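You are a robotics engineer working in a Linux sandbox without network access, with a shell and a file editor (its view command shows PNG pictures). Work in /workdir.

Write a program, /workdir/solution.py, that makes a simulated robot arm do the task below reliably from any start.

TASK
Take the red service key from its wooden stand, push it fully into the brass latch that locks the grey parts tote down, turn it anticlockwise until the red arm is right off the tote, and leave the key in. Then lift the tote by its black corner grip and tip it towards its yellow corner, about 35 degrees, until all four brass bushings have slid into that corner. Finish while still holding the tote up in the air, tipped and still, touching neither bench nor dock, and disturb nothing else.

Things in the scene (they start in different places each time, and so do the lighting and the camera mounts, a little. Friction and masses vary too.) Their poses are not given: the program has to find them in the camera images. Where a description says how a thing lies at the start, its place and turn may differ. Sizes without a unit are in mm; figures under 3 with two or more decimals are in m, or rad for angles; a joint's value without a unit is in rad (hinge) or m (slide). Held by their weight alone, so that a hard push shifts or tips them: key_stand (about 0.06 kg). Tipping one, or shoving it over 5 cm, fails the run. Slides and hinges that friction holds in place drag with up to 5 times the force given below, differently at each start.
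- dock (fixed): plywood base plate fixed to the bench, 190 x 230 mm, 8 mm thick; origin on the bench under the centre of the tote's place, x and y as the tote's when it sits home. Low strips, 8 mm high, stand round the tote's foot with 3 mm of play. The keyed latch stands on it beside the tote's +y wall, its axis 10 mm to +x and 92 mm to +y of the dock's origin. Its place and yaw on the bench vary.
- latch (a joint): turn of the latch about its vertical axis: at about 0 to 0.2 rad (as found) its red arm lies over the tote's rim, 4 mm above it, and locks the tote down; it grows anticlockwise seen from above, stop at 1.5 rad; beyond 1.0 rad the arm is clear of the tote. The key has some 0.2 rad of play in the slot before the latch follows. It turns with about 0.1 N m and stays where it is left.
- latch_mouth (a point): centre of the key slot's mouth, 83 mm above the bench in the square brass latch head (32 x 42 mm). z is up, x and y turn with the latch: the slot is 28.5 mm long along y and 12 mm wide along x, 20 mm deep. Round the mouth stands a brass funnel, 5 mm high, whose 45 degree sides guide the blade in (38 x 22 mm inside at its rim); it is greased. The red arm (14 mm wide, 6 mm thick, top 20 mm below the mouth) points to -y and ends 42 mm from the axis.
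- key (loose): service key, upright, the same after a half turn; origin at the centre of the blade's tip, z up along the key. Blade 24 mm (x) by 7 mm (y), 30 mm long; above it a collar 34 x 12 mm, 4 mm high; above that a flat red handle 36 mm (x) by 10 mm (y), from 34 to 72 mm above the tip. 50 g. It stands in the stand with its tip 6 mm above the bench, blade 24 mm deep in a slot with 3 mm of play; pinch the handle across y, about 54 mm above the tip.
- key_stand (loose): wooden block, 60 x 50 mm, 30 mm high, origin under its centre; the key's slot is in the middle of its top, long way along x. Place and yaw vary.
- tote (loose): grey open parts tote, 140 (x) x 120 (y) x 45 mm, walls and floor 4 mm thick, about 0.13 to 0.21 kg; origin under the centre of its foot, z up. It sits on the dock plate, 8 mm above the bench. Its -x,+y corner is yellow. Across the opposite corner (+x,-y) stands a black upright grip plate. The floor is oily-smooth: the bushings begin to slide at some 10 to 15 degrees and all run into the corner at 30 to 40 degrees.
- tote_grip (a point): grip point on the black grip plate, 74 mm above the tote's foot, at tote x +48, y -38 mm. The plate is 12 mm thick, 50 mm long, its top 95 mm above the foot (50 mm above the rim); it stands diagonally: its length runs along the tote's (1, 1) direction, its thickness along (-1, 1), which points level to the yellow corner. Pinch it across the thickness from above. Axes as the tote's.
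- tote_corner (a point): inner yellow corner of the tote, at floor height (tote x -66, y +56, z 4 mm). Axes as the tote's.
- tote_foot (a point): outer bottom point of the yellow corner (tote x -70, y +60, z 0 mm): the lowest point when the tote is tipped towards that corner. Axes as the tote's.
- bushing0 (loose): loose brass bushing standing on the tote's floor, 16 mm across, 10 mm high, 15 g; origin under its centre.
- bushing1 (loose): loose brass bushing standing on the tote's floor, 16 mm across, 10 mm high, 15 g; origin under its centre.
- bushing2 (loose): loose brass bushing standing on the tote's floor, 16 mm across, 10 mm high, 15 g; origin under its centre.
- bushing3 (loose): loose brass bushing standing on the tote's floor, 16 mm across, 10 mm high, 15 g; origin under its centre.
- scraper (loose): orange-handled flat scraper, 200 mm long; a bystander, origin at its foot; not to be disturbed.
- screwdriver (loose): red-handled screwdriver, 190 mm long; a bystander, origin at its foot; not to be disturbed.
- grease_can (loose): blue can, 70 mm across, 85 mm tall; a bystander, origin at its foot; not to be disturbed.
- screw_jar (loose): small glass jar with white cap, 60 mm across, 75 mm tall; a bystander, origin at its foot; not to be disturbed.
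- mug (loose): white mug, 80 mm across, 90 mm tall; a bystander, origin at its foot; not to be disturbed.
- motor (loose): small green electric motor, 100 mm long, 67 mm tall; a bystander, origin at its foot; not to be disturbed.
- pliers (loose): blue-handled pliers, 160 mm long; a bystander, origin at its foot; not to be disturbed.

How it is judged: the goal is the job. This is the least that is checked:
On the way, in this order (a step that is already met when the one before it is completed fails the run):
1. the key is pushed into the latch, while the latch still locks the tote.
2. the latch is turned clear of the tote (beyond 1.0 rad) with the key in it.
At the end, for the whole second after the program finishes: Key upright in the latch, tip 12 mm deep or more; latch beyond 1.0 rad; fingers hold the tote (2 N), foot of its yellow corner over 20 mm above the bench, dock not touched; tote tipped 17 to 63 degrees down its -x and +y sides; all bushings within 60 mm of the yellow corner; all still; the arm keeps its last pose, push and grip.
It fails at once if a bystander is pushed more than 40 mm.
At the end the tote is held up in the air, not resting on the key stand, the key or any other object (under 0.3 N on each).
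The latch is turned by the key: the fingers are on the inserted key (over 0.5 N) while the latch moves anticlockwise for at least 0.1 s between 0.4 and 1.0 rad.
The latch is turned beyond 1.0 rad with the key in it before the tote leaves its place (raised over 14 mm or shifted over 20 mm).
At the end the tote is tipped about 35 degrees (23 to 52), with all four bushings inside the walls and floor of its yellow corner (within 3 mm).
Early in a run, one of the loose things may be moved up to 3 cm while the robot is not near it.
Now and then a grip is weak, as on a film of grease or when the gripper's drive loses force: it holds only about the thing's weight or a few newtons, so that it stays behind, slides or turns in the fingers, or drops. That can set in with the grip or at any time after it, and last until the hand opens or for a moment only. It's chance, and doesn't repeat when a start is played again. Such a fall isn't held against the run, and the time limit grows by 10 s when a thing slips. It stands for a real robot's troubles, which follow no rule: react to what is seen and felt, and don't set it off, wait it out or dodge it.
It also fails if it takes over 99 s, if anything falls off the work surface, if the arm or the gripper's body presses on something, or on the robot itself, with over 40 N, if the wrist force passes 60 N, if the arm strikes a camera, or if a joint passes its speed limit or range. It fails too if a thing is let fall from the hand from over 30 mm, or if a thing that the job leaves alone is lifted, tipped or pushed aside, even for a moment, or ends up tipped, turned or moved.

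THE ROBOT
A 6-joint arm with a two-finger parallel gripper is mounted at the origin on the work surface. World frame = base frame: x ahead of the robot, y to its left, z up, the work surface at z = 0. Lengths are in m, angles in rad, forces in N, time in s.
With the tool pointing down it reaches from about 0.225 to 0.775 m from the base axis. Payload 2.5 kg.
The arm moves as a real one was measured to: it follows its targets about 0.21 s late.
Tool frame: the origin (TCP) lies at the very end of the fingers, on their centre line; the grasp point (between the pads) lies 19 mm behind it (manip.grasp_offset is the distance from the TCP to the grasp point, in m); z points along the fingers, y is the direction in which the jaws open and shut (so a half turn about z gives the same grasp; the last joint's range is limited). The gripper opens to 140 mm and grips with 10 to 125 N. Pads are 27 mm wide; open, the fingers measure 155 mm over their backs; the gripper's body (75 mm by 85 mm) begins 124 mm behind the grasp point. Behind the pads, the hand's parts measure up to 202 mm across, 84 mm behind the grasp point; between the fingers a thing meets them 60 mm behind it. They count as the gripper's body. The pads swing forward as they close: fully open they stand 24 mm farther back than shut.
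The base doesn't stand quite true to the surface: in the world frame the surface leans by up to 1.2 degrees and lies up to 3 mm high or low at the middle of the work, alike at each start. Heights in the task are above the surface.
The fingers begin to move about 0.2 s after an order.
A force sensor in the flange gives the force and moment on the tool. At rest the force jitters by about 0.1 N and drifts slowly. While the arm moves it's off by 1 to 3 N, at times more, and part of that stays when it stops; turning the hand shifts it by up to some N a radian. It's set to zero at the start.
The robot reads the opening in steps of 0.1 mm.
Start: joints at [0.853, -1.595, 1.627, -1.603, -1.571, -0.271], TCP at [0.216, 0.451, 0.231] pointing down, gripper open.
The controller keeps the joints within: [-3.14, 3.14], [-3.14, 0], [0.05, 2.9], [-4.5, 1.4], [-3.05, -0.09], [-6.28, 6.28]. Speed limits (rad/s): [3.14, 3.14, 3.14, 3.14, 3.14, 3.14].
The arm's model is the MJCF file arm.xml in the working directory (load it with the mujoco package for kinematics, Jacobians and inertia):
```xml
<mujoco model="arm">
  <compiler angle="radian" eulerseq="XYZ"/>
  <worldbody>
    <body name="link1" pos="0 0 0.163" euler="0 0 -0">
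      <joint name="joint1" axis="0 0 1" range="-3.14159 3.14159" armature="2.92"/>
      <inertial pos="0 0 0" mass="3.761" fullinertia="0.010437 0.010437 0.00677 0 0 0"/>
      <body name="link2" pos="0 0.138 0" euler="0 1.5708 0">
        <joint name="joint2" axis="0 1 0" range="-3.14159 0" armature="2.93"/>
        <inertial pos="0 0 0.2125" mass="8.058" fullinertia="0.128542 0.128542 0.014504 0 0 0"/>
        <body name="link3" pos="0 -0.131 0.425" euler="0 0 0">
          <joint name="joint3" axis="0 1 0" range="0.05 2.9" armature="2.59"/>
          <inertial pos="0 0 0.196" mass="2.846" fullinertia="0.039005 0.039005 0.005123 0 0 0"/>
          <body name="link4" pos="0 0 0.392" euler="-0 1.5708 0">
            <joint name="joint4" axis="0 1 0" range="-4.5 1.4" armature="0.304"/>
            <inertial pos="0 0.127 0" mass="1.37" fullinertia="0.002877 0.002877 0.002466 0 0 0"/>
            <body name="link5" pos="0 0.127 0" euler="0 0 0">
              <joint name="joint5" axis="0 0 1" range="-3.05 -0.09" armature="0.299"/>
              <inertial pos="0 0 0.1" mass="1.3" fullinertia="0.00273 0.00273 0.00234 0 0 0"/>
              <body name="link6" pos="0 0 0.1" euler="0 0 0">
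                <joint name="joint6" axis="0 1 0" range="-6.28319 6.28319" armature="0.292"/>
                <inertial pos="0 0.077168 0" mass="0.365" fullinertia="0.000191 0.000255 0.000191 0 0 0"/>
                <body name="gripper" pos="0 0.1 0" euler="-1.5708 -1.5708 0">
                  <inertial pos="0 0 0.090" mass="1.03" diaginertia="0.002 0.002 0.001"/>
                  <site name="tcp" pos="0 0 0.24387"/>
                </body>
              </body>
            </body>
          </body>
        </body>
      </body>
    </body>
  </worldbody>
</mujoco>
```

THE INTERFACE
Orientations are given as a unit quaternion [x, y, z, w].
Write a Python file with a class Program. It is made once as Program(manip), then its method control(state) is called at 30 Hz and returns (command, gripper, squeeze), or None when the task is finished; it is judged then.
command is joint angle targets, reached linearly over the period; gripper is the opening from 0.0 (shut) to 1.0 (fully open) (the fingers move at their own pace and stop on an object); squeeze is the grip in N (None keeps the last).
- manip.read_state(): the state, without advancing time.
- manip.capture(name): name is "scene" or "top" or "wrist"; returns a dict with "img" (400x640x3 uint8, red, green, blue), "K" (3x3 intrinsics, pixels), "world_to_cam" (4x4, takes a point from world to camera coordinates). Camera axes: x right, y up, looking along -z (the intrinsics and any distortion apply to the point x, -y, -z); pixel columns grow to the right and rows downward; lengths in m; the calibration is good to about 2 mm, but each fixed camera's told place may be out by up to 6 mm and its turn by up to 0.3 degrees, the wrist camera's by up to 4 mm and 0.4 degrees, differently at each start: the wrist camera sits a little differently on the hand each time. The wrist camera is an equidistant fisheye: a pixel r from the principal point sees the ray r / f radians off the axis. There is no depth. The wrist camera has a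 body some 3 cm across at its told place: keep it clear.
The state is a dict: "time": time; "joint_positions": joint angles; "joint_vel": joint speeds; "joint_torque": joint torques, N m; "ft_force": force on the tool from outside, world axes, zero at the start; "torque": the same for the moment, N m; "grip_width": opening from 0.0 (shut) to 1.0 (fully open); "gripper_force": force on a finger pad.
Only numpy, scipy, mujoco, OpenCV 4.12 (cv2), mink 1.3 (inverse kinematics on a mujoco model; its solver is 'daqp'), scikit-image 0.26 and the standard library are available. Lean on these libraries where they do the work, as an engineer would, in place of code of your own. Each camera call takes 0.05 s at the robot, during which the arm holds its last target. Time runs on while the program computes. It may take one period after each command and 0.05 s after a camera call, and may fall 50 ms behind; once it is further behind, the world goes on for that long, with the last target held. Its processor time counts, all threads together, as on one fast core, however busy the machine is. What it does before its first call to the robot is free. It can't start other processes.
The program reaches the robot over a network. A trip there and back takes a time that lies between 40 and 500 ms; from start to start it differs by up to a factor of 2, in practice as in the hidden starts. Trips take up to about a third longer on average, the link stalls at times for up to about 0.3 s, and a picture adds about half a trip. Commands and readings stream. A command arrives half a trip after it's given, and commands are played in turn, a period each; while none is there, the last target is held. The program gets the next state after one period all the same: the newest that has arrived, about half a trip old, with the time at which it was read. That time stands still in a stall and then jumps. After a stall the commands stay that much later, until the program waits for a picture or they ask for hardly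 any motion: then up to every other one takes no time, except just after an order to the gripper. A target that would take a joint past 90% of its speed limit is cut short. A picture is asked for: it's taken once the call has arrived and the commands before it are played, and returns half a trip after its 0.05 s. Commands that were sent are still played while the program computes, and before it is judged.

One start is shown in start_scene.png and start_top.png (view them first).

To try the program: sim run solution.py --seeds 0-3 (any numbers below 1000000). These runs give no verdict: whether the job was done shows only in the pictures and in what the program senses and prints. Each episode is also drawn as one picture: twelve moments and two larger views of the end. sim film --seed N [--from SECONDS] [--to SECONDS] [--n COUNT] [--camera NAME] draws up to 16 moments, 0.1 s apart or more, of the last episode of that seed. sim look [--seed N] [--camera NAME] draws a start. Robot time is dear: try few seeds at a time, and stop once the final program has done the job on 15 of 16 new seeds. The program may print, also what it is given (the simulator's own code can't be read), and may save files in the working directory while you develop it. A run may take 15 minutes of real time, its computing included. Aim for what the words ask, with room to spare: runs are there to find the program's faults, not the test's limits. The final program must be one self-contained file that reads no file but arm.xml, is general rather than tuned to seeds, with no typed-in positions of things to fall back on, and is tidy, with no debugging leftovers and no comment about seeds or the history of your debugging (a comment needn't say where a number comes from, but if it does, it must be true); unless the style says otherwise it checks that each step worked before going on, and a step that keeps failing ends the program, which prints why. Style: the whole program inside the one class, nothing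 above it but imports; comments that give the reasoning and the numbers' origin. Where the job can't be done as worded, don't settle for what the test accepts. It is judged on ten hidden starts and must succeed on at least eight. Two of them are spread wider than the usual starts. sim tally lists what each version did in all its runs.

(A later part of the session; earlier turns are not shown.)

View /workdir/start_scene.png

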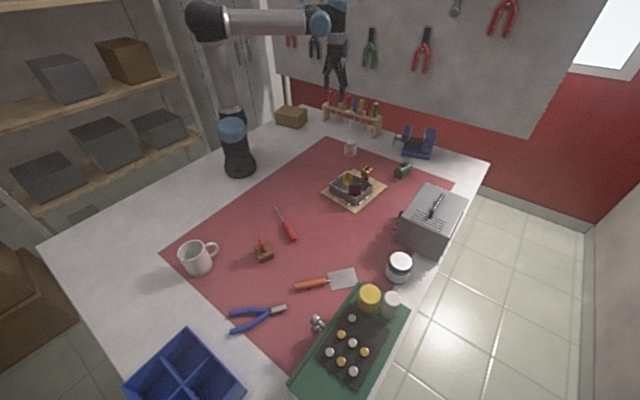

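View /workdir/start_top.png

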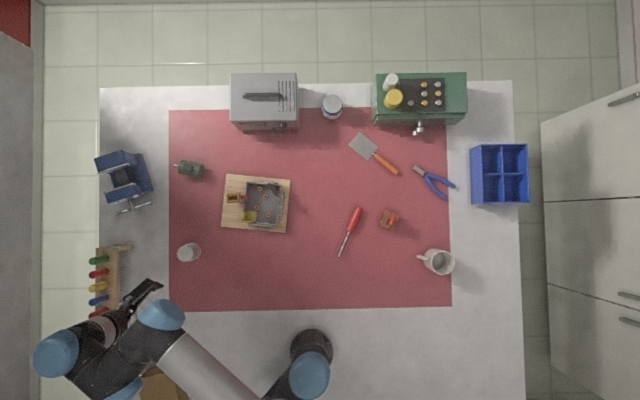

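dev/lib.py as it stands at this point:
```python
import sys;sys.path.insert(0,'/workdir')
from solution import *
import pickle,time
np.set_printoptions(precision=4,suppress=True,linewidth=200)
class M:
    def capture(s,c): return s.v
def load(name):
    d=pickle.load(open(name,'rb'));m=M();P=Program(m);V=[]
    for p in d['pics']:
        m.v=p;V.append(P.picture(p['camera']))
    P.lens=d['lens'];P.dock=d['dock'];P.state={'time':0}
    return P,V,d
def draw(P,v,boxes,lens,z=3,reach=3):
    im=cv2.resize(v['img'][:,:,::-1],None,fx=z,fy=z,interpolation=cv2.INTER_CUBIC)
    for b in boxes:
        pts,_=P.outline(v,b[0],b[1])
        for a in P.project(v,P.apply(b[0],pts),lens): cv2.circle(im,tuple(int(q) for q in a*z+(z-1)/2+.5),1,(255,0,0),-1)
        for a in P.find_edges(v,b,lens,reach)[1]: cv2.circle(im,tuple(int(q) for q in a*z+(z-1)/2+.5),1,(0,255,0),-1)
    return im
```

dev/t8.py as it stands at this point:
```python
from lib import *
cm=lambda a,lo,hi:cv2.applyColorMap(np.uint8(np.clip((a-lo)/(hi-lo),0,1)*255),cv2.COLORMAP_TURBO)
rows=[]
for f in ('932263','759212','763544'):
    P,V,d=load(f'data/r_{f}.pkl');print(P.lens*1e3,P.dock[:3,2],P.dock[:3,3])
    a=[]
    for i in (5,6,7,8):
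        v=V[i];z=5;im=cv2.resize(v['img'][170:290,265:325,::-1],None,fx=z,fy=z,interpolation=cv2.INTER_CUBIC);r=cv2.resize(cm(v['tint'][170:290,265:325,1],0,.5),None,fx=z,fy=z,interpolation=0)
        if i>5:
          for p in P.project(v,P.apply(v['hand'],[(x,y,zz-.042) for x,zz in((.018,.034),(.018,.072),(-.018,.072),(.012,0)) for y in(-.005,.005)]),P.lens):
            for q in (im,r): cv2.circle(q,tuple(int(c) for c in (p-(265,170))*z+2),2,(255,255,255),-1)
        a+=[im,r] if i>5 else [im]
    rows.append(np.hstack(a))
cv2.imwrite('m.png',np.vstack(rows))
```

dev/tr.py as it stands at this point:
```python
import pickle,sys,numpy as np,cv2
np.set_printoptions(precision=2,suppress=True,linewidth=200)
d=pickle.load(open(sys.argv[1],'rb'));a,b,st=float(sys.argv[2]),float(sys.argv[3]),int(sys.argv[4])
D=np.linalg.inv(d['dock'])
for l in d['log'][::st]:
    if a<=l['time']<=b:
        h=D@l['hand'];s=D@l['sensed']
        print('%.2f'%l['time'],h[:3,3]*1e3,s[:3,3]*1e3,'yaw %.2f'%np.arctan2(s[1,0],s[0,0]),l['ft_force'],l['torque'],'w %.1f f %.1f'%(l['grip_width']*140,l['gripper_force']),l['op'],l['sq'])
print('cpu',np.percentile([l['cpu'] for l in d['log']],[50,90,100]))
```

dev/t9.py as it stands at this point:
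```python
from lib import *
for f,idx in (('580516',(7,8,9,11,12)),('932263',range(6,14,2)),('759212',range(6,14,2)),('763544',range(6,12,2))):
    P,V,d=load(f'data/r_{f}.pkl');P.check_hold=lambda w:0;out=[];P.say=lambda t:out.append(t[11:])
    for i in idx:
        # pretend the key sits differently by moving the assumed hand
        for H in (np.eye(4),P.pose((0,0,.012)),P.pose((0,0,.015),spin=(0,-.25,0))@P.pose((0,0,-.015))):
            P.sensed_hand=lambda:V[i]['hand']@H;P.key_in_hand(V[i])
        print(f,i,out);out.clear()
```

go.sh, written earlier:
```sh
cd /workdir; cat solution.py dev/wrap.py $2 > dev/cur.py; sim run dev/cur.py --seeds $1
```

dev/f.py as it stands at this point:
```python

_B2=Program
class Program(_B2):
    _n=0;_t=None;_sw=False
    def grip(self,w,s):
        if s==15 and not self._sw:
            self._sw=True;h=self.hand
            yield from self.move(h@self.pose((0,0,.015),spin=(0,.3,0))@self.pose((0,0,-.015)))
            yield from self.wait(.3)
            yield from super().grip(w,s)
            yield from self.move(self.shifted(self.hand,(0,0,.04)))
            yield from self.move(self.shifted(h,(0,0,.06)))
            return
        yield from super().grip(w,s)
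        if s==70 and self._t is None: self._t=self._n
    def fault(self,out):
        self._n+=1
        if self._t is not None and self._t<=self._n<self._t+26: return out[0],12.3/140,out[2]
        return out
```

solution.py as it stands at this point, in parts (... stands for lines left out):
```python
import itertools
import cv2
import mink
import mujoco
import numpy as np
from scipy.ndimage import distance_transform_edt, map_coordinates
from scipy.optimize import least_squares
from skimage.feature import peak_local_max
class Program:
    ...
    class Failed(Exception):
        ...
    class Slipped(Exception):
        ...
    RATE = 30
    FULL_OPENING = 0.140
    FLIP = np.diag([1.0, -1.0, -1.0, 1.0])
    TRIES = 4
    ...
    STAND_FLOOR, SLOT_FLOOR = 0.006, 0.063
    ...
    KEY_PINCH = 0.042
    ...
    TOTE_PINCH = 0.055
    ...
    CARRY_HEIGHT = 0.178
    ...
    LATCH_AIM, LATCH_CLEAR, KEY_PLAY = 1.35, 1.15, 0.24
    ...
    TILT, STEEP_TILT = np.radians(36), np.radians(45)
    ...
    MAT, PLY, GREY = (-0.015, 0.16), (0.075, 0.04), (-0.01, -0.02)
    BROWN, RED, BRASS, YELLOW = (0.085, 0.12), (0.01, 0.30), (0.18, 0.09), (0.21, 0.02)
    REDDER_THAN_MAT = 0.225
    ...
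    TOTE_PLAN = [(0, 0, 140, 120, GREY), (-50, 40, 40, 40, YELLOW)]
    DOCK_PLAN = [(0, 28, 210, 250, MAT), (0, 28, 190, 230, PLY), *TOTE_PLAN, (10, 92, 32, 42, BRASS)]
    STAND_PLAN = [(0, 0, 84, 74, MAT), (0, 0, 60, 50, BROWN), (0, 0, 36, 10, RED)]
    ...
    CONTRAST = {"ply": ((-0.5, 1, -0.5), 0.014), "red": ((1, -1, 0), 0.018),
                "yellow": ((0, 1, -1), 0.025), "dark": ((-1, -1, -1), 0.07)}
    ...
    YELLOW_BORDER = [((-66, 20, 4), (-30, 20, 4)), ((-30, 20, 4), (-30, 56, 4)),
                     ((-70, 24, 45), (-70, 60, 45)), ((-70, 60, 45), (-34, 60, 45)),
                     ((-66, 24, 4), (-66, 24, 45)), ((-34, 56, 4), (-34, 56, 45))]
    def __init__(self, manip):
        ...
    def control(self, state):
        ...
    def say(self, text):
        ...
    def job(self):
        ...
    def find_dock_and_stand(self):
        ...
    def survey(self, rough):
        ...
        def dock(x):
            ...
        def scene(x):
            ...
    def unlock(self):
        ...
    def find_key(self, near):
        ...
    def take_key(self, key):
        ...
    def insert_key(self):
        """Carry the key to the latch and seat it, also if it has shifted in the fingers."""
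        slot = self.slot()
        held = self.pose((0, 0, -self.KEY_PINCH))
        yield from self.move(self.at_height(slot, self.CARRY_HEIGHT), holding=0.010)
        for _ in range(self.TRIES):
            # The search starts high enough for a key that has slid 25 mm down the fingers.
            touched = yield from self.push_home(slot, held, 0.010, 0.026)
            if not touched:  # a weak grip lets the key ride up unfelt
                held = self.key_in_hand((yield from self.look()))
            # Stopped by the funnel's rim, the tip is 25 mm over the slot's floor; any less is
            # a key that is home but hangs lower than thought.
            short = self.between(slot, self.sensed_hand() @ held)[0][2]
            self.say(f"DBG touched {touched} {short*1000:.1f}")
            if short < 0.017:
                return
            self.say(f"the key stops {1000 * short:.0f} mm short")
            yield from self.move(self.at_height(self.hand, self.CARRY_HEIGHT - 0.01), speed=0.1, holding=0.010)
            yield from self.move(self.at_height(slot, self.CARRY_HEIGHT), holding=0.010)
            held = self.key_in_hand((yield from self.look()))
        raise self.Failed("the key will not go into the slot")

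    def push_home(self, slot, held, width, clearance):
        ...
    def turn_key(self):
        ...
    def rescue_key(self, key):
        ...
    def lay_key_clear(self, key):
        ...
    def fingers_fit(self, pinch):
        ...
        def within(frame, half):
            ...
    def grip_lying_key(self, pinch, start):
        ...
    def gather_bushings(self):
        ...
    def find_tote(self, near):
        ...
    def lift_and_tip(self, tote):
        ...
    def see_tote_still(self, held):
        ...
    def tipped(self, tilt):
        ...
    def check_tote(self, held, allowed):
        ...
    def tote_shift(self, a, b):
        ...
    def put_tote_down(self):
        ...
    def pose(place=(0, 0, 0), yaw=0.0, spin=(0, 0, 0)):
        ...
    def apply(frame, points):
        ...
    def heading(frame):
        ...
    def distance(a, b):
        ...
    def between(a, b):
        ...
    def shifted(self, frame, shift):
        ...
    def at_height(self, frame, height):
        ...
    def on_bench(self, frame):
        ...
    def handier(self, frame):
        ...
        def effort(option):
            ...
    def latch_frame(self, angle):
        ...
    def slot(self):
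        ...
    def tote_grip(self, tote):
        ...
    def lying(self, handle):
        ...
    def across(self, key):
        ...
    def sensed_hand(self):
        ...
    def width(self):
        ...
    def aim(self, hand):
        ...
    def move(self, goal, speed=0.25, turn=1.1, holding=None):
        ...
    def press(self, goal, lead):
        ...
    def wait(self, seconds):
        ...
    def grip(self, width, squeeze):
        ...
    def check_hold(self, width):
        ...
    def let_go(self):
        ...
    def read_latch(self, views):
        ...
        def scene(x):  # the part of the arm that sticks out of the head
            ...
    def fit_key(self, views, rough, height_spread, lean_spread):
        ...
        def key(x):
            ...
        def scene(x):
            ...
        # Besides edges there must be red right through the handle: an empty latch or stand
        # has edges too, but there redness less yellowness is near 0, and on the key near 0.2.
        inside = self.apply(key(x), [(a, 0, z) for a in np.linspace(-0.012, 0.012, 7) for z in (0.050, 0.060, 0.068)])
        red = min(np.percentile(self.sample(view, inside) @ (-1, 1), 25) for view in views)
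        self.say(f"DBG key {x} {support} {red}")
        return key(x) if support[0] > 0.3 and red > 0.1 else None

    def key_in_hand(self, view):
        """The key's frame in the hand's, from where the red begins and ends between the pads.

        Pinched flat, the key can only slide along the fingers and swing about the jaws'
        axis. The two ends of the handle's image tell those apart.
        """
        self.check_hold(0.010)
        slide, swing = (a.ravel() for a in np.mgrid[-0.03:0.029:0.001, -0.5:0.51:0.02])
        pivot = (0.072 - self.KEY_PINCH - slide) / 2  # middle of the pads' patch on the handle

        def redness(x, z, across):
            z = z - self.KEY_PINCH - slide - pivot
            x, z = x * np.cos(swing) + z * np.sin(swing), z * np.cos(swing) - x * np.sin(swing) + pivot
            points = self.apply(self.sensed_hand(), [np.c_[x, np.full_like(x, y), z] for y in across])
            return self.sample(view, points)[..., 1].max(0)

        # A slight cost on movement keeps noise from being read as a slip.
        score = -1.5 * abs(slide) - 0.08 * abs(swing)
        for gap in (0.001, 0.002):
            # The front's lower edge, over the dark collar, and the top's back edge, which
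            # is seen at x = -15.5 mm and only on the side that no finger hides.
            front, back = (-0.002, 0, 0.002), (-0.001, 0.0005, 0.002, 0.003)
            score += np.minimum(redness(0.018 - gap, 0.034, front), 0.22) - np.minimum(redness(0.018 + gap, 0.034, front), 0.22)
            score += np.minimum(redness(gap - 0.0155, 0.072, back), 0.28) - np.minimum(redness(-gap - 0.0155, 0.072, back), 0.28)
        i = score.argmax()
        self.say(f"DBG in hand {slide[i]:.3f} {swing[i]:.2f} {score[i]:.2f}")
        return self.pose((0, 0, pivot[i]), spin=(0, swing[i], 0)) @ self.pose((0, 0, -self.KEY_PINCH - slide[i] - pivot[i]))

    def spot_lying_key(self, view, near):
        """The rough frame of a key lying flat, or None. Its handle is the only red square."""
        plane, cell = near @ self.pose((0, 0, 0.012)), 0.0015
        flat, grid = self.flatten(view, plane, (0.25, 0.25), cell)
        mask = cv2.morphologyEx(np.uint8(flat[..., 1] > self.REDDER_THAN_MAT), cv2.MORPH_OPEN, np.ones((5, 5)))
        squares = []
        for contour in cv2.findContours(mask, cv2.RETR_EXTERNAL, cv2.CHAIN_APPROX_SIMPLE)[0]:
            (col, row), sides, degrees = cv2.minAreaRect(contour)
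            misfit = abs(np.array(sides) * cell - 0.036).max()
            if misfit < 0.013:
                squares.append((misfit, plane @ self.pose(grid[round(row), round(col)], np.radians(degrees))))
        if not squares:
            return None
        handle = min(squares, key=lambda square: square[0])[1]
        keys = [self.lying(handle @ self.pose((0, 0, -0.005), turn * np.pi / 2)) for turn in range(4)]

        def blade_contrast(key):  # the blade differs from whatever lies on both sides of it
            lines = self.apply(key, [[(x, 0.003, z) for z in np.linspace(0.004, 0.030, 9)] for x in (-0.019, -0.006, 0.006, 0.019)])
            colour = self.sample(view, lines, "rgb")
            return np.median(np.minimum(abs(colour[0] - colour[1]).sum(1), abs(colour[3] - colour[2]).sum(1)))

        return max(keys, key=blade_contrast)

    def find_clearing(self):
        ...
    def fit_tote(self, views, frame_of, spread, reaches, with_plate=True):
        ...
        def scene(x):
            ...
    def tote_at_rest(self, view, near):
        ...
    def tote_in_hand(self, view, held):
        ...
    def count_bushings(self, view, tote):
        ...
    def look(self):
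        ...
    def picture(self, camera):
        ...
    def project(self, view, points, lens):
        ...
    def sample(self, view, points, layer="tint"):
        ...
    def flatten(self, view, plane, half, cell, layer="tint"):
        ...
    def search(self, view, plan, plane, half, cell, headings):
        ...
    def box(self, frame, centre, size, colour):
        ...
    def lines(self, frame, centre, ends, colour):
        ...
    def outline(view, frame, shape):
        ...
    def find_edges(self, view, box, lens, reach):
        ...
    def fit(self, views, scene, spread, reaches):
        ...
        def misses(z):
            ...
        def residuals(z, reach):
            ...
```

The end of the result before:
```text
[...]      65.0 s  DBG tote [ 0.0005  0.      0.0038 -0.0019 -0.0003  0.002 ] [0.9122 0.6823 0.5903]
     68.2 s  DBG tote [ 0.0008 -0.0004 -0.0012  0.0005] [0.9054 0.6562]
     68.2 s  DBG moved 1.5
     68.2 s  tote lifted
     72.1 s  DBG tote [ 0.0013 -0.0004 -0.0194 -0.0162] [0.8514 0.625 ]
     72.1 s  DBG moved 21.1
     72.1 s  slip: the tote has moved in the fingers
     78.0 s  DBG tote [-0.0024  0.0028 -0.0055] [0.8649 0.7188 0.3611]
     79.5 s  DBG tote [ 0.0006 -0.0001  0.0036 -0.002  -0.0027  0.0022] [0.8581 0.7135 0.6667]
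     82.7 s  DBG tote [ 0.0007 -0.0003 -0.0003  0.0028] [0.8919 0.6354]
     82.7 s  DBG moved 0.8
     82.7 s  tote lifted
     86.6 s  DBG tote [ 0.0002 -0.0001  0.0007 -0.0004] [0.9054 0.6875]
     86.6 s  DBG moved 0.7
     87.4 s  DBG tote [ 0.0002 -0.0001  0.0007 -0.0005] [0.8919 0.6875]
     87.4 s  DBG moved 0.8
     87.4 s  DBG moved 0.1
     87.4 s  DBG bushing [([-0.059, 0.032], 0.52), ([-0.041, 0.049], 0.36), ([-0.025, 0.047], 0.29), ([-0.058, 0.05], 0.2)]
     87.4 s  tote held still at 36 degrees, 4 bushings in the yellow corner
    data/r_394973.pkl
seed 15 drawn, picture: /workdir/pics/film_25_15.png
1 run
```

```bash
cd /workdir; cat > dev/t8.py <<'E'
from lib import *
cm=lambda a,lo,hi:cv2.applyColorMap(np.uint8(np.clip((a-lo)/(hi-lo),0,1)*255),cv2.COLORMAP_TURBO)
P,V,d=load(sys.argv[1]);a=[];P.check_hold=lambda w:0
for i in eval(sys.argv[2]):
    v=V[i];z=6;im=cv2.resize(v['img'][170:300,265:325,::-1],None,fx=z,fy=z,interpolation=cv2.INTER_CUBIC);r=cv2.resize(cm(v['tint'][170:300,265:325,1],0,.5),None,fx=z,fy=z,interpolation=0)
    P.sensed_hand=lambda:v['hand'];h=P.key_in_hand(v)
    for H,c in ((P.pose((0,0,-.042)),(255,255,255)),(h,(0,255,0))):
      for p in P.project(v,P.apply(v['hand']@H,[(x,y,zz) for x,zz in((.018,.034),(.017,.072),(-.0155,.072),(.012,0)) for y in(-.005,.005)]),P.lens):
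        for q in (im,r): cv2.circle(q,tuple(int(c) for c in (p-(265,170))*z+2),2,c,-1)
    a+=[im,r]
cv2.imwrite('m.png',np.hstack(a))
E
python dev/t8.py data/r_976166.pkl "(6,7,9)"; python dev/tr.py data/r_976166.pkl 14 23 6 | cut -c1-140
```

View /workdir/m.png

```text
  0.0 s  DBG in hand -0.007 -0.06 0.37
  0.0 s  DBG in hand -0.009 -0.06 0.36
  0.0 s  DBG in hand -0.012 -0.06 0.35
14.02 [-195.59 -281.23   49.35] [-194.53 -283.93   53.47] yaw -1.27 [ 0.47  1.57 -0.63] [-0.04  0.01  0.01] w 45.0 f 0.0 0.045 20.0
14.22 [-196.   -279.88   49.56] [-194.79 -283.25   49.54] yaw -1.28 [-0.9   3.63  0.36] [0.02 0.03 0.04] w 45.0 f 0.0 0.045 20.0
14.41 [-196.   -279.88   49.56] [-194.95 -282.51   48.73] yaw -1.28 [0.65 1.69 0.85] [-0.36 -0.23  0.04] w 45.0 f 0.0 0.045 20.0
14.62 [-196.   -279.88   49.56] [-195.75 -280.88   48.87] yaw -1.28 [ 0.43  1.74 -0.14] [-0.53 -0.31  0.03] w 45.0 f 0.0 0.045 20.0
14.82 [-196.   -279.88   49.56] [-195.97 -280.07   49.39] yaw -1.28 [-0.07  1.64  0.09] [-0.51 -0.29  0.03] w 45.0 f 0.0 0.0 15
15.02 [-196.   -279.88   49.56] [-196.   -279.92   49.53] yaw -1.28 [-0.37  1.55  0.42] [-0.53 -0.31  0.03] w 45.0 f 0.0 0.0 15
15.22 [-196.   -279.88   49.56] [-196.   -279.89   49.56] yaw -1.28 [-0.39  1.4   0.38] [-0.52 -0.3   0.03] w 29.0 f 0.0 0.0 15
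15.42 [-196.03 -279.82   57.96] [-195.97 -279.91   49.61] yaw -1.28 [-0.04  1.47  0.76] [-0.49 -0.33  0.01] w 9.4 f 19.0 0.0 15
15.62 [-196.14 -279.6    88.14] [-195.98 -279.88   49.66] yaw -1.28 [-0.16  1.46 -0.38] [-0.57 -0.33  0.03] w 9.4 f 19.0 0.0 15
15.82 [-196.   -280.09   91.92] [-196.14 -279.64   59.67] yaw -1.28 [-1.74  3.39 -1.44] [-0.6  -0.35  0.05] w 9.4 f 18.9 0.0 15
16.02 [-195.19 -282.83  104.83] [-195.95 -279.95   81.59] yaw -1.28 [-0.2   1.98 -0.28] [-0.55 -0.31  0.03] w 9.4 f 18.9 0.0 15
16.22 [-194.94 -283.69  109.07] [-195.88 -280.9    90.78] yaw -1.28 [-0.09  1.34 -1.63] [-0.6  -0.33  0.04] w 9.4 f 18.9 0.0 15
16.42 [-194.94 -283.69  139.14] [-194.93 -283.01  101.84] yaw -1.28 [ 0.26  2.38 -0.88] [-0.14 -0.06  0.02] w 9.4 f 18.9 0.0 15
16.62 [-194.94 -283.69  176.67] [-194.95 -283.25  109.66] yaw -1.28 [ 0.6   2.93 -1.93] [-0.04  0.02  0.02] w 9.4 f 18.9 0.0 15
16.82 [-194.33 -282.58  178.  ] [-194.84 -283.77  136.89] yaw -1.28 [-0.27  1.17 -0.89] [-0.04  0.01 -0.  ] w 9.4 f 18.9 0.0 15
17.02 [-186.96 -269.07  178.  ] [-194.63 -284.17  168.05] yaw -1.28 [-0.39  2.43  0.13] [-0.05  0.01  0.03] w 9.4 f 19.0 0.0 15
17.22 [-167.75 -233.85  178.  ] [-193.89 -281.96  176.29] yaw -1.28 [-0.05  1.12 -0.65] [-0.1   0.03  0.03] w 9.4 f 18.9 0.0 15
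17.42 [-137.07 -177.61  178.  ] [-186.85 -268.97  177.61] yaw -1.29 [-0.69  0.7   0.02] [-0.15  0.02  0.02] w 9.4 f 18.9 0.0 15
17.62 [ -99.09 -107.98  178.  ] [-168.78 -236.67  177.88] yaw -1.31 [-1.13  0.18 -1.77] [-0.16  0.04  0.03] w 9.4 f 18.9 0.0 15
17.82 [-59.99 -36.31 178.  ] [-139.41 -184.3   177.97] yaw -1.34 [-1.45  0.86 -0.44] [-0.11  0.01  0.03] w 9.4 f 18.9 0.0 15
18.02 [-26.28  25.49 178.  ] [-102.56 -118.14  178.05] yaw -1.38 [ 1.42  0.25 -0.56] [-0.05  0.01  0.01] w 9.4 f 18.9 0.0 15
18.21 [ -2.98  68.2  178.  ] [-65.91 -51.19 178.02] yaw -1.42 [ 0.74  1.47 -0.83] [ 0.02 -0.02  0.02] w 9.4 f 18.9 0.0 15
18.42 [  8.07  88.46 178.  ] [-31.    13.7  178.04] yaw -1.46 [-0.97  0.41 -0.94] [ 0.08 -0.05  0.01] w 9.4 f 18.9 0.0 15
18.61 [ 10.  92. 178.] [ -7.96  57.4  178.01] yaw -1.49 [-0.3   2.29 -1.21] [ 0.1  -0.03  0.02] w 9.4 f 18.9 0.0 15
18.82 [ 10.    92.   169.91] [  5.29  82.96 177.95] yaw -1.50 [-0.36  2.14 -0.66] [ 0.07 -0.02  0.02] w 9.4 f 18.9 0.0 15
19.02 [ 10.    92.   156.51] [  9.24  90.52 177.53] yaw -1.51 [-0.08  1.15 -0.85] [-0.    0.    0.02] w 9.4 f 18.9 0.0 15
19.21 [ 10.  92. 156.] [  9.94  91.7  170.54] yaw -1.51 [-0.23  1.04 -0.74] [-0.03 -0.02  0.02] w 9.4 f 18.9 0.0 15
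19.42 [ 10.  92. 156.] [  9.92  91.99 159.45] yaw -1.51 [ 0.62  1.62 -0.08] [-0.02 -0.02  0.01] w 9.4 f 18.9 0.0 15
19.62 [ 10.    92.   155.33] [  9.95  92.   156.52] yaw -1.51 [-0.19  1.95 -0.64] [-0.04 -0.    0.02] w 9.4 f 18.9 0.0 15
19.82 [ 10.    92.   151.33] [  9.97  92.01 156.03] yaw -1.51 [-0.04  1.65 -0.52] [-0.03 -0.01  0.03] w 9.4 f 18.9 0.0 15
20.02 [ 10.    92.   148.03] [ 10.    92.   155.03] yaw -1.51 [-0.28  1.52 -0.36] [-0.03  0.    0.04] w 9.4 f 18.9 0.0 15
20.22 [ 10.    92.   144.73] [  9.98  92.01 151.73] yaw -1.51 [ 0.48  1.45 -0.14] [-0.03 -0.01  0.03] w 9.4 f 18.9 0.0 15
20.43 [ 10.   92.  141.3] [  9.97  92.   148.3 ] yaw -1.51 [-0.49  1.44 -0.18] [-0.02 -0.01  0.03] w 9.4 f 18.9 0.0 15
20.62 [ 10.    92.   138.14] [  9.97  92.01 145.14] yaw -1.51 [ 0.49  1.5  -0.15] [-0.03 -0.01  0.03] w 9.4 f 18.9 0.0 15
20.82 [ 10.    92.   134.82] [  9.97  92.01 141.82] yaw -1.51 [-0.23  1.95 -0.45] [-0.03 -0.01  0.05] w 9.4 f 18.9 0.0 15
21.02 [ 10.    92.   131.55] [  9.98  92.01 138.55] yaw -1.51 [0.45 1.51 0.25] [-0.02 -0.01  0.02] w 9.4 f 18.9 0.0 15
21.23 [ 10.   92.  128.1] [  9.97  92.01 135.1 ] yaw -1.51 [ 0.09  2.04 -0.08] [-0.03 -0.02  0.03] w 9.4 f 18.9 0.0 15
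21.42 [ 10.    92.   124.95] [  9.97  92.02 131.95] yaw -1.51 [ 0.53  1.5  -0.67] [-0.03 -0.    0.03] w 9.4 f 18.9 0.0 15
21.62 [ 10.    92.   121.62] [  9.97  92.01 128.62] yaw -1.51 [ 0.18  2.39 -0.63] [-0.03 -0.    0.03] w 9.4 f 18.9 0.0 15
21.82 [ 10.    92.   130.13] [ 10.39  92.   126.29] yaw -1.51 [-3.04  3.51 16.13] [ 0.42  1.36 -0.03] w 9.4 f 20.5 0.0 15
22.02 [ 10.    92.   149.72] [ 10.42  92.33 124.73] yaw -1.51 [-3.76  4.61 11.86] [ 0.86  1.4  -0.02] w 9.4 f 20.6 0.0 15
22.22 [ 10.    92.   166.76] [  9.89  92.03 130.21] yaw -1.51 [ 0.    2.09 -1.84] [-0.04  0.01  0.02] w 9.4 f 19.6 0.0 15
22.42 [ 10.    92.   170.75] [ 10.06  91.97 147.27] yaw -1.51 [-0.29  2.23 -0.92] [-0.04  0.    0.03] w 9.4 f 19.6 0.0 15
22.62 [ 10.  92. 178.] [ 10.18  91.94 162.74] yaw -1.51 [ 0.46  1.11 -0.86] [-0.04  0.02  0.02] w 9.4 f 19.6 0.0 15
22.82 [ 10.  92. 178.] [  9.99  92.   170.54] yaw -1.51 [ 0.17  1.75 -0.85] [-0.04  0.    0.04] w 9.4 f 19.6 0.0 15
cpu [0.   0.   0.19]
```

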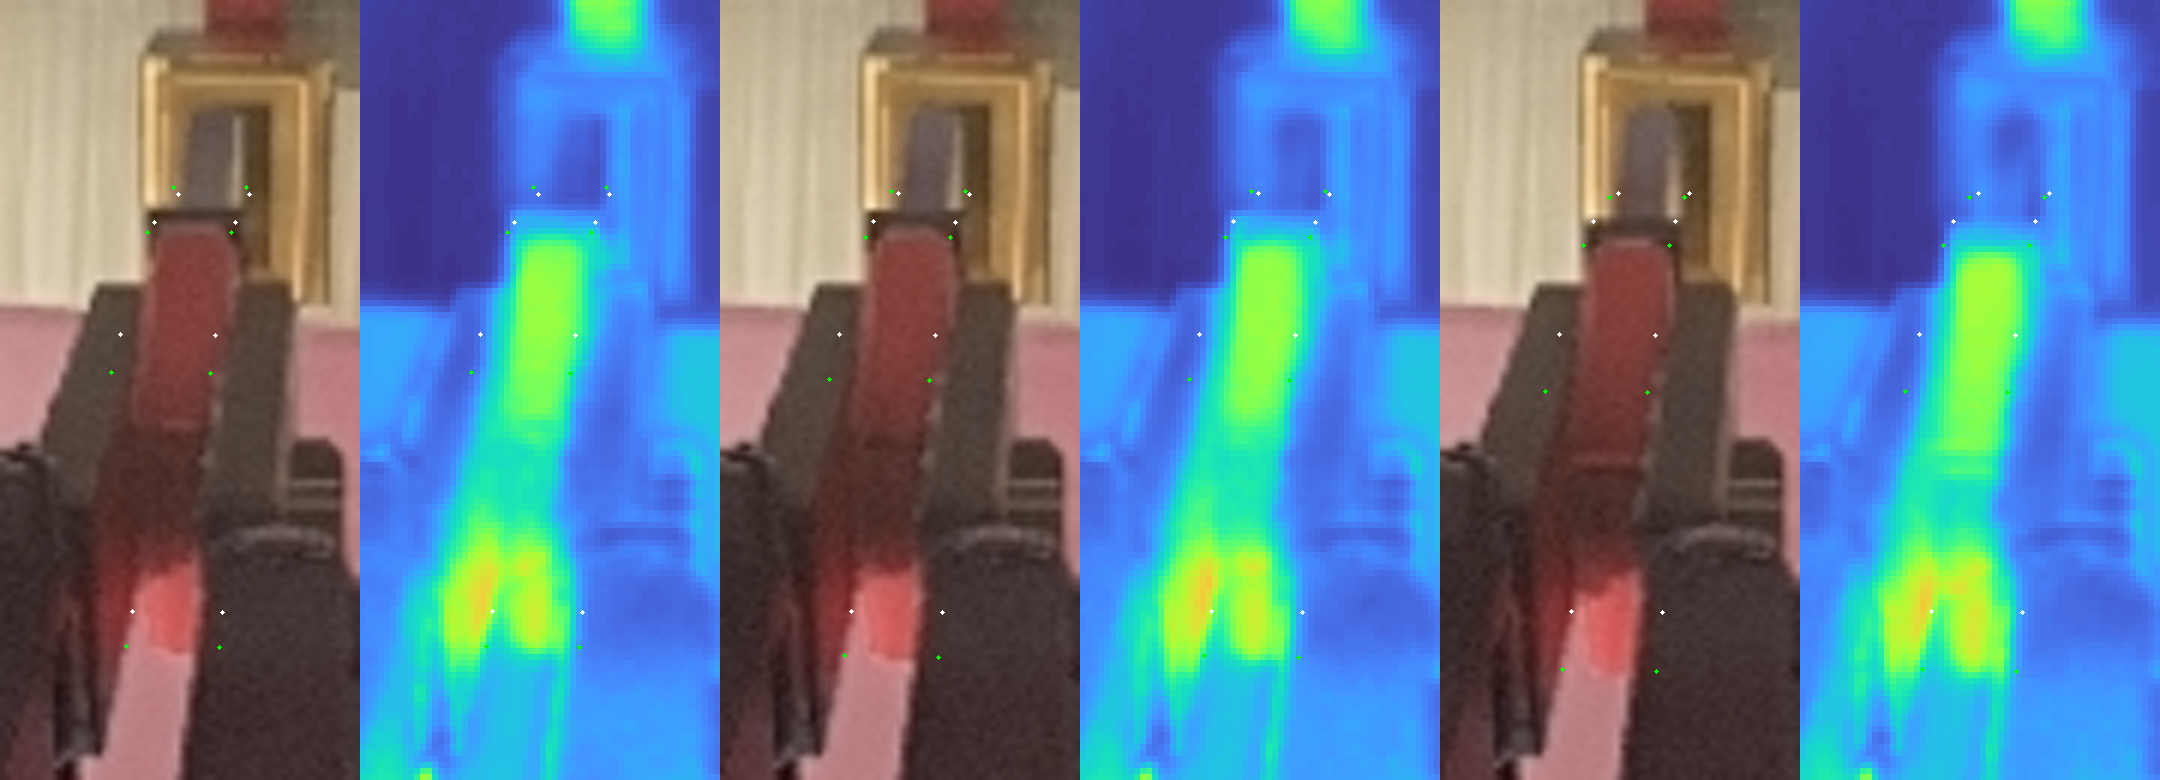

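```bash
cd /workdir; python - <<'E'
s=open('solution.py').read()
a=s.index('    def key_in_hand(');b=s.index('    def spot_lying_key(')
s=s[:a]+'''    def key_in_hand(self, view):
        """The key's frame in the hand's, from a picture taken over the latch.

        Pinched flat, the key can only slide two ways and swing in the pads' plane. Three
        edges tell those apart: the two ends of the red, and where the steel ends on the brass.
        """
        self.check_hold(0.010)
        hand, centre = self.sensed_hand(), 0.053 - self.KEY_PINCH
        ahead, down, swing = (a.ravel() for a in np.mgrid[-0.009:0.0091:0.0015, -0.03:0.029:0.002, -0.54:0.55:0.03])

        def points(x, z, across):
            z = z - 0.053
            x, z = x * np.cos(swing) + z * np.sin(swing) + ahead, z * np.cos(swing) - x * np.sin(swing) + centre - down
            return self.apply(hand, [np.c_[x, np.full_like(x, y), z] for y in across])

        def fall(x, z, outward, across, mix, most):
            """How much a mix of the tints, capped at `most`, falls on passing x outwards."""
            levels = [np.minimum(self.sample(view, points(x + outward * step, z, across)) @ mix, most).max(0)
                      for step in (-0.002, -0.001, 0.001, 0.002)]
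            return levels[0] + levels[1] - levels[2] - levels[3]

        middle = (-0.0015, 0, 0.0015)
        score = fall(0.018, 0.034, 1, middle, (0, 1), 0.22)
        # The top's back edge is seen at x = -15.5 mm, and only on the side that no finger hides.
        score += fall(-0.0155, 0.072, -1, (-0.001, 0.0005, 0.002, 0.003), (0, 1), 0.28)
        # Swung away from the camera, the blade hides behind the collar.
        tip_row, collar_row = (self.project(view, points(x, z, [0]), self.lens)[0, :, 1] for x, z in ((0.012, 0), (0.017, 0.03)))
        score += np.where(tip_row < collar_row, fall(0.012, 0, 1, middle, (-1, 0), 0), fall(0.017, 0.03, 1, middle, (-1, 0), 0))
        # A slight cost on movement keeps noise from being read as a slip.
        i = (score - 6 * abs(ahead) - 1.5 * abs(down) - 0.08 * abs(swing)).argmax()
        self.say(f"DBG in hand {ahead[i]:.4f} {down[i]:.3f} {swing[i]:.2f} {score[i]:.2f}")
        return self.pose((ahead[i], 0, centre - down[i]), spin=(0, swing[i], 0)) @ self.pose((0, 0, -0.053))

'''+s[b:]
open('solution.py','w').write(s)
E
cat > dev/t9.py <<'E'
from lib import *
for f,idx in (('r_580516',(9,11)),('old/r_932263',range(6,14,2)),('old/r_759212',range(6,14,2)),('old/r_763544',range(6,12,2)),('r_976166',range(6,10))):
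    P,V,d=load(f'data/{f}.pkl');P.check_hold=lambda w:0;out=[];P.say=lambda t:out.append(t[11:])
    for i in idx:
        t=time.process_time();P.sensed_hand=lambda:V[i]['hand'];h=P.key_in_hand(V[i])
        print(f,i,out,'tip',h[:3,3]*1e3,round(time.process_time()-t,2));out.clear()
E
python dev/t9.py; python dev/t8.py data/r_976166.pkl "(6,7,9)"
```

View /workdir/m.png

```text
r_580516 9 [' 0.0000 0.000 0.00 0.54'] tip [  0.   0. -42.] 0.04
r_580516 11 [' 0.0030 -0.010 0.06 0.47'] tip [ -0.1781   0.     -31.9046] 0.04
old/r_932263 6 [' -0.0015 0.004 0.00 0.51'] tip [ -1.5   0.  -46. ] 0.04
old/r_932263 8 [' 0.0000 0.002 0.00 0.55'] tip [  0.   0. -44.] 0.04
old/r_932263 10 [' -0.0030 0.006 0.03 0.45'] tip [ -4.5898   0.     -47.9762] 0.04
old/r_932263 12 [' -0.0030 0.006 0.00 0.48'] tip [ -3.   0. -48.] 0.04
old/r_759212 6 [' -0.0015 0.006 0.00 0.50'] tip [ -1.5   0.  -48. ] 0.04
old/r_759212 8 [' 0.0000 0.002 -0.03 0.60'] tip [  1.5898   0.     -43.9762] 0.04
old/r_759212 10 [' 0.0000 0.002 -0.06 0.68'] tip [  3.1781   0.     -43.9046] 0.04
old/r_759212 12 [' 0.0000 0.000 -0.03 0.58'] tip [  1.5898   0.     -41.9762] 0.04
old/r_763544 6 [' 0.0000 0.000 0.00 0.45'] tip [  0.   0. -42.] 0.04
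old/r_763544 8 [' 0.0000 0.000 0.00 0.50'] tip [  0.   0. -42.] 0.04
old/r_763544 10 [' 0.0000 -0.002 -0.03 0.46'] tip [  1.5898   0.     -39.9762] 0.04
r_976166 6 [' -0.0015 -0.004 -0.09 0.39'] tip [  3.2636   0.     -37.7855] 0.04
r_976166 7 [' -0.0060 0.004 -0.39 0.44'] tip [ 14.15     0.     -42.0202] 0.04
r_976166 8 [' 0.0000 -0.008 -0.30 0.44'] tip [ 15.6626   0.     -31.6328] 0.04
r_976166 9 [' 0.0015 -0.016 0.00 0.38'] tip [  1.5   0.  -26. ] 0.04
  0.0 s  DBG in hand -0.0015 -0.004 -0.09 0.39
  0.0 s  DBG in hand -0.0060 0.004 -0.39 0.44
  0.0 s  DBG in hand 0.0015 -0.016 0.00 0.38
```

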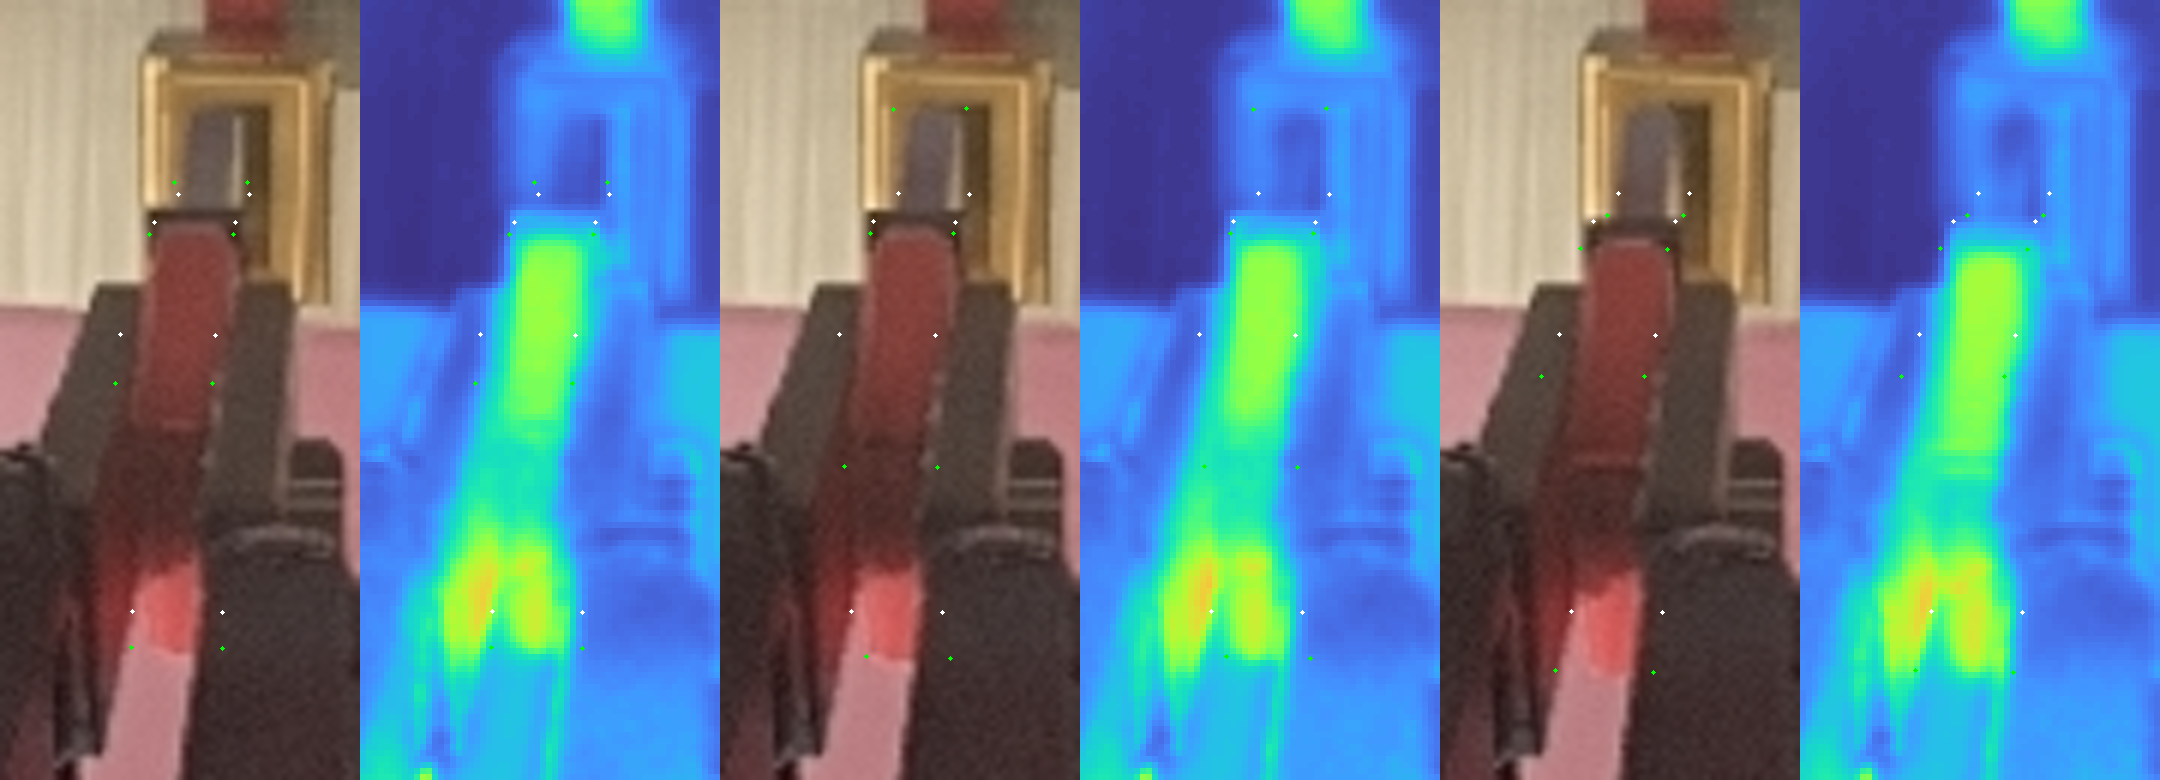

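```bash
cd /workdir; python - <<'E'
s=open('solution.py').read()
s=s.replace('''        score += np.where(tip_row < collar_row, fall(0.012, 0, 1, middle, (-1, 0), 0), fall(0.017, 0.03, 1, middle, (-1, 0), 0))''','''        score += np.where(tip_row < collar_row, fall(0.012, 0, 1, middle, (-2, 0), 0), fall(0.017, 0.03, 1, middle, (-2, 0), 0))''')
s=s.replace("middle = (-0.0015, 0, 0.0015)","middle = (-0.0025, 0, 0.0025)").replace("6 * abs(ahead) - 1.5 * abs(down) - 0.08 * abs(swing)","5 * abs(ahead) - 1.5 * abs(down) - 0.04 * abs(swing)")
open('solution.py','w').write(s)
E
python dev/t9.py
```

```text
r_580516 9 [' 0.0000 0.000 0.00 0.62'] tip [  0.   0. -42.] 0.04
r_580516 11 [' 0.0045 -0.014 0.09 0.59'] tip [ -0.2636   0.     -27.7855] 0.04
old/r_932263 6 [' -0.0015 0.004 0.00 0.62'] tip [ -1.5   0.  -46. ] 0.04
old/r_932263 8 [' 0.0000 0.002 0.00 0.69'] tip [  0.   0. -44.] 0.04
old/r_932263 10 [' 0.0000 0.000 0.06 0.53'] tip [ -3.1781   0.     -41.9046] 0.04
old/r_932263 12 [' 0.0000 0.000 0.03 0.59'] tip [ -1.5898   0.     -41.9762] 0.04
old/r_759212 6 [' -0.0015 0.006 0.00 0.64'] tip [ -1.5   0.  -48. ] 0.04
old/r_759212 8 [' 0.0000 0.002 -0.03 0.76'] tip [  1.5898   0.     -43.9762] 0.04
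old/r_759212 10 [' 0.0000 0.002 -0.03 0.84'] tip [  1.5898   0.     -43.9762] 0.04
old/r_759212 12 [' 0.0000 0.000 -0.03 0.74'] tip [  1.5898   0.     -41.9762] 0.04
old/r_763544 6 [' 0.0000 0.000 0.00 0.58'] tip [  0.   0. -42.] 0.04
old/r_763544 8 [' 0.0000 0.000 0.00 0.61'] tip [  0.   0. -42.] 0.04
old/r_763544 10 [' 0.0000 0.000 -0.03 0.57'] tip [  1.5898   0.     -41.9762] 0.04
r_976166 6 [' -0.0015 -0.002 -0.30 0.51'] tip [ 14.1626   0.     -37.6328] 0.04
r_976166 7 [' -0.0060 0.004 -0.39 0.57'] tip [ 14.15     0.     -42.0202] 0.04
r_976166 8 [' -0.0015 -0.006 -0.33 0.58'] tip [ 15.6743   0.     -33.1402] 0.04
r_976166 9 [' -0.0060 0.000 -0.42 0.49'] tip [ 15.6113   0.     -37.3937] 0.04
```

```bash
cd /workdir; python - <<'E'
s=open('solution.py').read()
def R(a,b):
    global s
    assert s.count(a)>=1,a
    s=s.replace(a,b)
R("def key_in_hand(self, view):","def key_in_hand(self, view, blade_free):")
R('''        # Swung away from the camera, the blade hides behind the collar.
        tip_row, collar_row = (self.project(view, points(x, z, [0]), self.lens)[0, :, 1] for x, z in ((0.012, 0), (0.017, 0.03)))
        score += np.where(tip_row < collar_row, fall(0.012, 0, 1, middle, (-2, 0), 0), fall(0.017, 0.03, 1, middle, (-2, 0), 0))
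''','''        if blade_free:  # swung away from the camera, the blade's tip hides behind the collar
            ends = (0.012, 0.0), (0.017, 0.030)
            tip_row, collar_row = (self.project(view, points(*end, [0]), self.lens)[0, :, 1] for end in ends)
            score += np.where(tip_row < collar_row, *(fall(*end, 1, middle, (-2, 0), 0) for end in ends))
''')
R('''ride up unfelt
                held = self.key_in_hand((yield from self.look()))''','''ride up unfelt
                held = self.key_in_hand((yield from self.look()), blade_free=False)''')
R('''            held = self.key_in_hand((yield from self.look()))
        raise''','''            held = self.key_in_hand((yield from self.look()), blade_free=True)
        raise''')
open('solution.py','w').write(s)
E
bash dev/go.sh 14 dev/f.py | cut -c1-170; sed -i 's/spin=(0,.3,0)/spin=(0,-.25,0)/' dev/f.py; bash dev/go.sh 16 dev/f.py | cut -c1-170
```

```text
seed 14: ran (74.92 s, 0.73 s of it while the program computed)
  peaks (forces smoothed over 0.04 s; joint_speed as a share of its limit): {'wrist_N': 24.73, 'joint_speed': 0.59}
  printed:
      8.9 s  DBG latch 0.05706091981897165 [0.8636]
      8.9 s  dock found, latch at 0.06 rad
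     11.3 s  DBG key [ 0.0013  0.0007 -0.0001  0.0359 -0.0415 -0.0261] [1.] 0.289200795115903
     12.9 s  DBG key [ 0.0002 -0.0006  0.0023 -0.0067  0.0145 -0.0542] [0.8558] 0.25638801557943225
     12.9 s  key in the stand, latch at 0.06 rad
     21.6 s  DBG touched True 23.5
     21.6 s  the key stops 23 mm short
     23.3 s  DBG in hand -0.0015 0.000 -0.30 0.54
     26.5 s  DBG touched True 20.1
     26.5 s  the key stops 20 mm short
     28.4 s  DBG in hand -0.0015 0.000 -0.30 0.53
     31.6 s  DBG touched True 20.4
     31.6 s  the key stops 20 mm short
     33.6 s  DBG in hand 0.0000 -0.004 -0.27 0.52
     37.7 s  DBG touched True 4.5
     40.3 s  DBG latch 0.043661444700620056 [0.8182]
     40.3 s  DBG key [ 0.0025  0.0014 -0.0001  0.0048 -0.0084 -0.0622] [0.9423] 0.19906998984515667
     40.3 s  key in the latch, latch at 0.04 rad
     46.9 s  DBG latch 0.02752663147470902 [0.9545]
     46.9 s  DBG key [ 0.0003 -0.0001 -0.0002 -0.0025 -0.0327  0.0258] [0.9231] 0.18520981818437576
     46.9 s  key in the latch, latch at 0.03 rad
     54.2 s  DBG latch 1.3507628163293932 [0.8182]
     54.2 s  DBG key [ 0.0001  0.0002 -0.0001  0.0082  0.0014 -0.0275] [1.] 0.2532615587115288
     54.2 s  key in the latch, latch at 1.35 rad
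     56.1 s  DBG tote [0.0013 0.0037 0.0928] [0.9054 0.7292 0.4444]
     57.7 s  DBG tote [ 0.0001 -0.0005  0.0023  0.0044  0.0057 -0.007 ] [0.9054 0.7448 0.4861]
     60.8 s  DBG tote [ 0.0002 -0.0006 -0.0215  0.001 ] [0.8919 0.6146]
     60.8 s  DBG moved 21.6
     60.8 s  slip: the tote has moved in the fingers
     64.0 s  DBG tote [0.0012 0.0058 0.0823] [0.8919 0.8021 0.4583]
     65.5 s  DBG tote [0.0003 0.0003 0.0025 0.0042 0.0048 0.0038] [0.8986 0.7604 0.4375]
     68.7 s  DBG tote [ 0.0004 -0.0005  0.0004  0.002 ] [0.8919 0.6458]
     68.7 s  DBG moved 0.8
     68.7 s  tote lifted
     72.7 s  DBG tote [ 0.0002 -0.0003  0.0007 -0.0005] [0.9324 0.6979]
     72.7 s  DBG moved 0.8
     73.5 s  DBG tote [ 0.0002 -0.0003  0.0008 -0.0002] [0.9189 0.6979]
     73.5 s  DBG moved 0.9
     73.5 s  DBG moved 0.1
     73.5 s  DBG bushing [([-0.058, 0.032], 0.66), ([-0.043, 0.049], 0.55), ([-0.058, 0.05], 0.34), ([-0.027, 0.049], 0.21)]
     73.5 s  tote held still at 36 degrees, 4 bushings in the yellow corner
    data/r_976166.pkl
seed 14 drawn, picture: /workdir/pics/film_26_14.png
1 run
seed 16: ran (60.73 s, 0.81 s of it while the program computed)
  peaks (forces smoothed over 0.04 s; joint_speed as a share of its limit): {'wrist_N': 34.99, 'joint_speed': 0.76}
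  printed:
      8.7 s  DBG latch 0.1586970771723542 [0.7955]
      8.7 s  dock found, latch at 0.16 rad
     11.1 s  DBG key [ 0.0006  0.0015 -0.0001  0.0429  0.0066 -0.0367] [1.] 0.2711718009086326
     13.2 s  DBG key [-0.0004  0.0006  0.0035 -0.0145  0.0009 -0.0265] [0.9327] 0.27159500448033214
     13.2 s  key in the stand, latch at 0.16 rad
     16.4 s  slip: the fingers are 0 mm apart, not 10
     19.8 s  DBG key [ 0.0009  0.     -0.0001  0.0325  0.011  -0.0314] [1.] 0.2714914675161708
     21.8 s  DBG key [-0.      0.0006  0.0034 -0.0037  0.0028 -0.0199] [0.9038] 0.27265337713470217
     21.8 s  key in the stand, latch at 0.16 rad
     30.6 s  DBG touched True 2.4
     33.1 s  DBG latch 0.14650019659752592 [0.8182]
     33.1 s  DBG key [ 0.0042  0.002  -0.      0.001   0.0008 -0.1168] [0.7115] 0.17864804156124592
     33.1 s  key in the latch, latch at 0.15 rad
     39.7 s  DBG latch 1.363451518597802 [0.8182]
     39.7 s  DBG key [-0.0004  0.0012 -0.0001  0.0135  0.0034 -0.0411] [1.] 0.2261025421321392
     39.7 s  key in the latch, latch at 1.36 rad
     41.6 s  DBG tote [-0.0008  0.0022  0.0207] [0.8243 0.3229 0.3889]
     43.2 s  DBG tote [ 0.0023  0.0038  0.003  -0.0027  0.0002  0.0647] [0.8986 0.6927 0.3194]
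     46.4 s  DBG tote [ 0.0004 -0.0002 -0.0208 -0.0015] [0.8919 0.6562]
     46.4 s  DBG moved 20.9
     46.4 s  slip: the tote has moved in the fingers
     49.7 s  DBG tote [0.0011 0.0059 0.0805] [0.9054 0.6979 0.375 ]
     51.2 s  DBG tote [ 0.0005  0.0002  0.0033 -0.0031 -0.001   0.005 ] [0.9054 0.6927 0.4028]
     54.4 s  DBG tote [ 0.0004 -0.0001  0.0004 -0.0009] [0.9054 0.6354]
     54.4 s  DBG moved 0.7
     54.4 s  tote lifted
     58.4 s  DBG tote [ 0.0001 -0.0001  0.0005 -0.0034] [0.9054 0.6042]
     58.4 s  DBG moved 0.8
     59.3 s  DBG tote [ 0.0001 -0.0001  0.0005 -0.0038] [0.9054 0.625 ]
     59.3 s  DBG moved 0.9
     59.3 s  DBG moved 0.1
     59.3 s  DBG bushing [([-0.058, 0.032], 0.59), ([-0.042, 0.048], 0.49), ([-0.027, 0.049], 0.41), ([-0.058, 0.05], 0.32)]
     59.3 s  tote held still at 36 degrees, 4 bushings in the yellow corner
    data/r_206465.pkl
seed 16 drawn, picture: /workdir/pics/film_27_16.png
1 run
```

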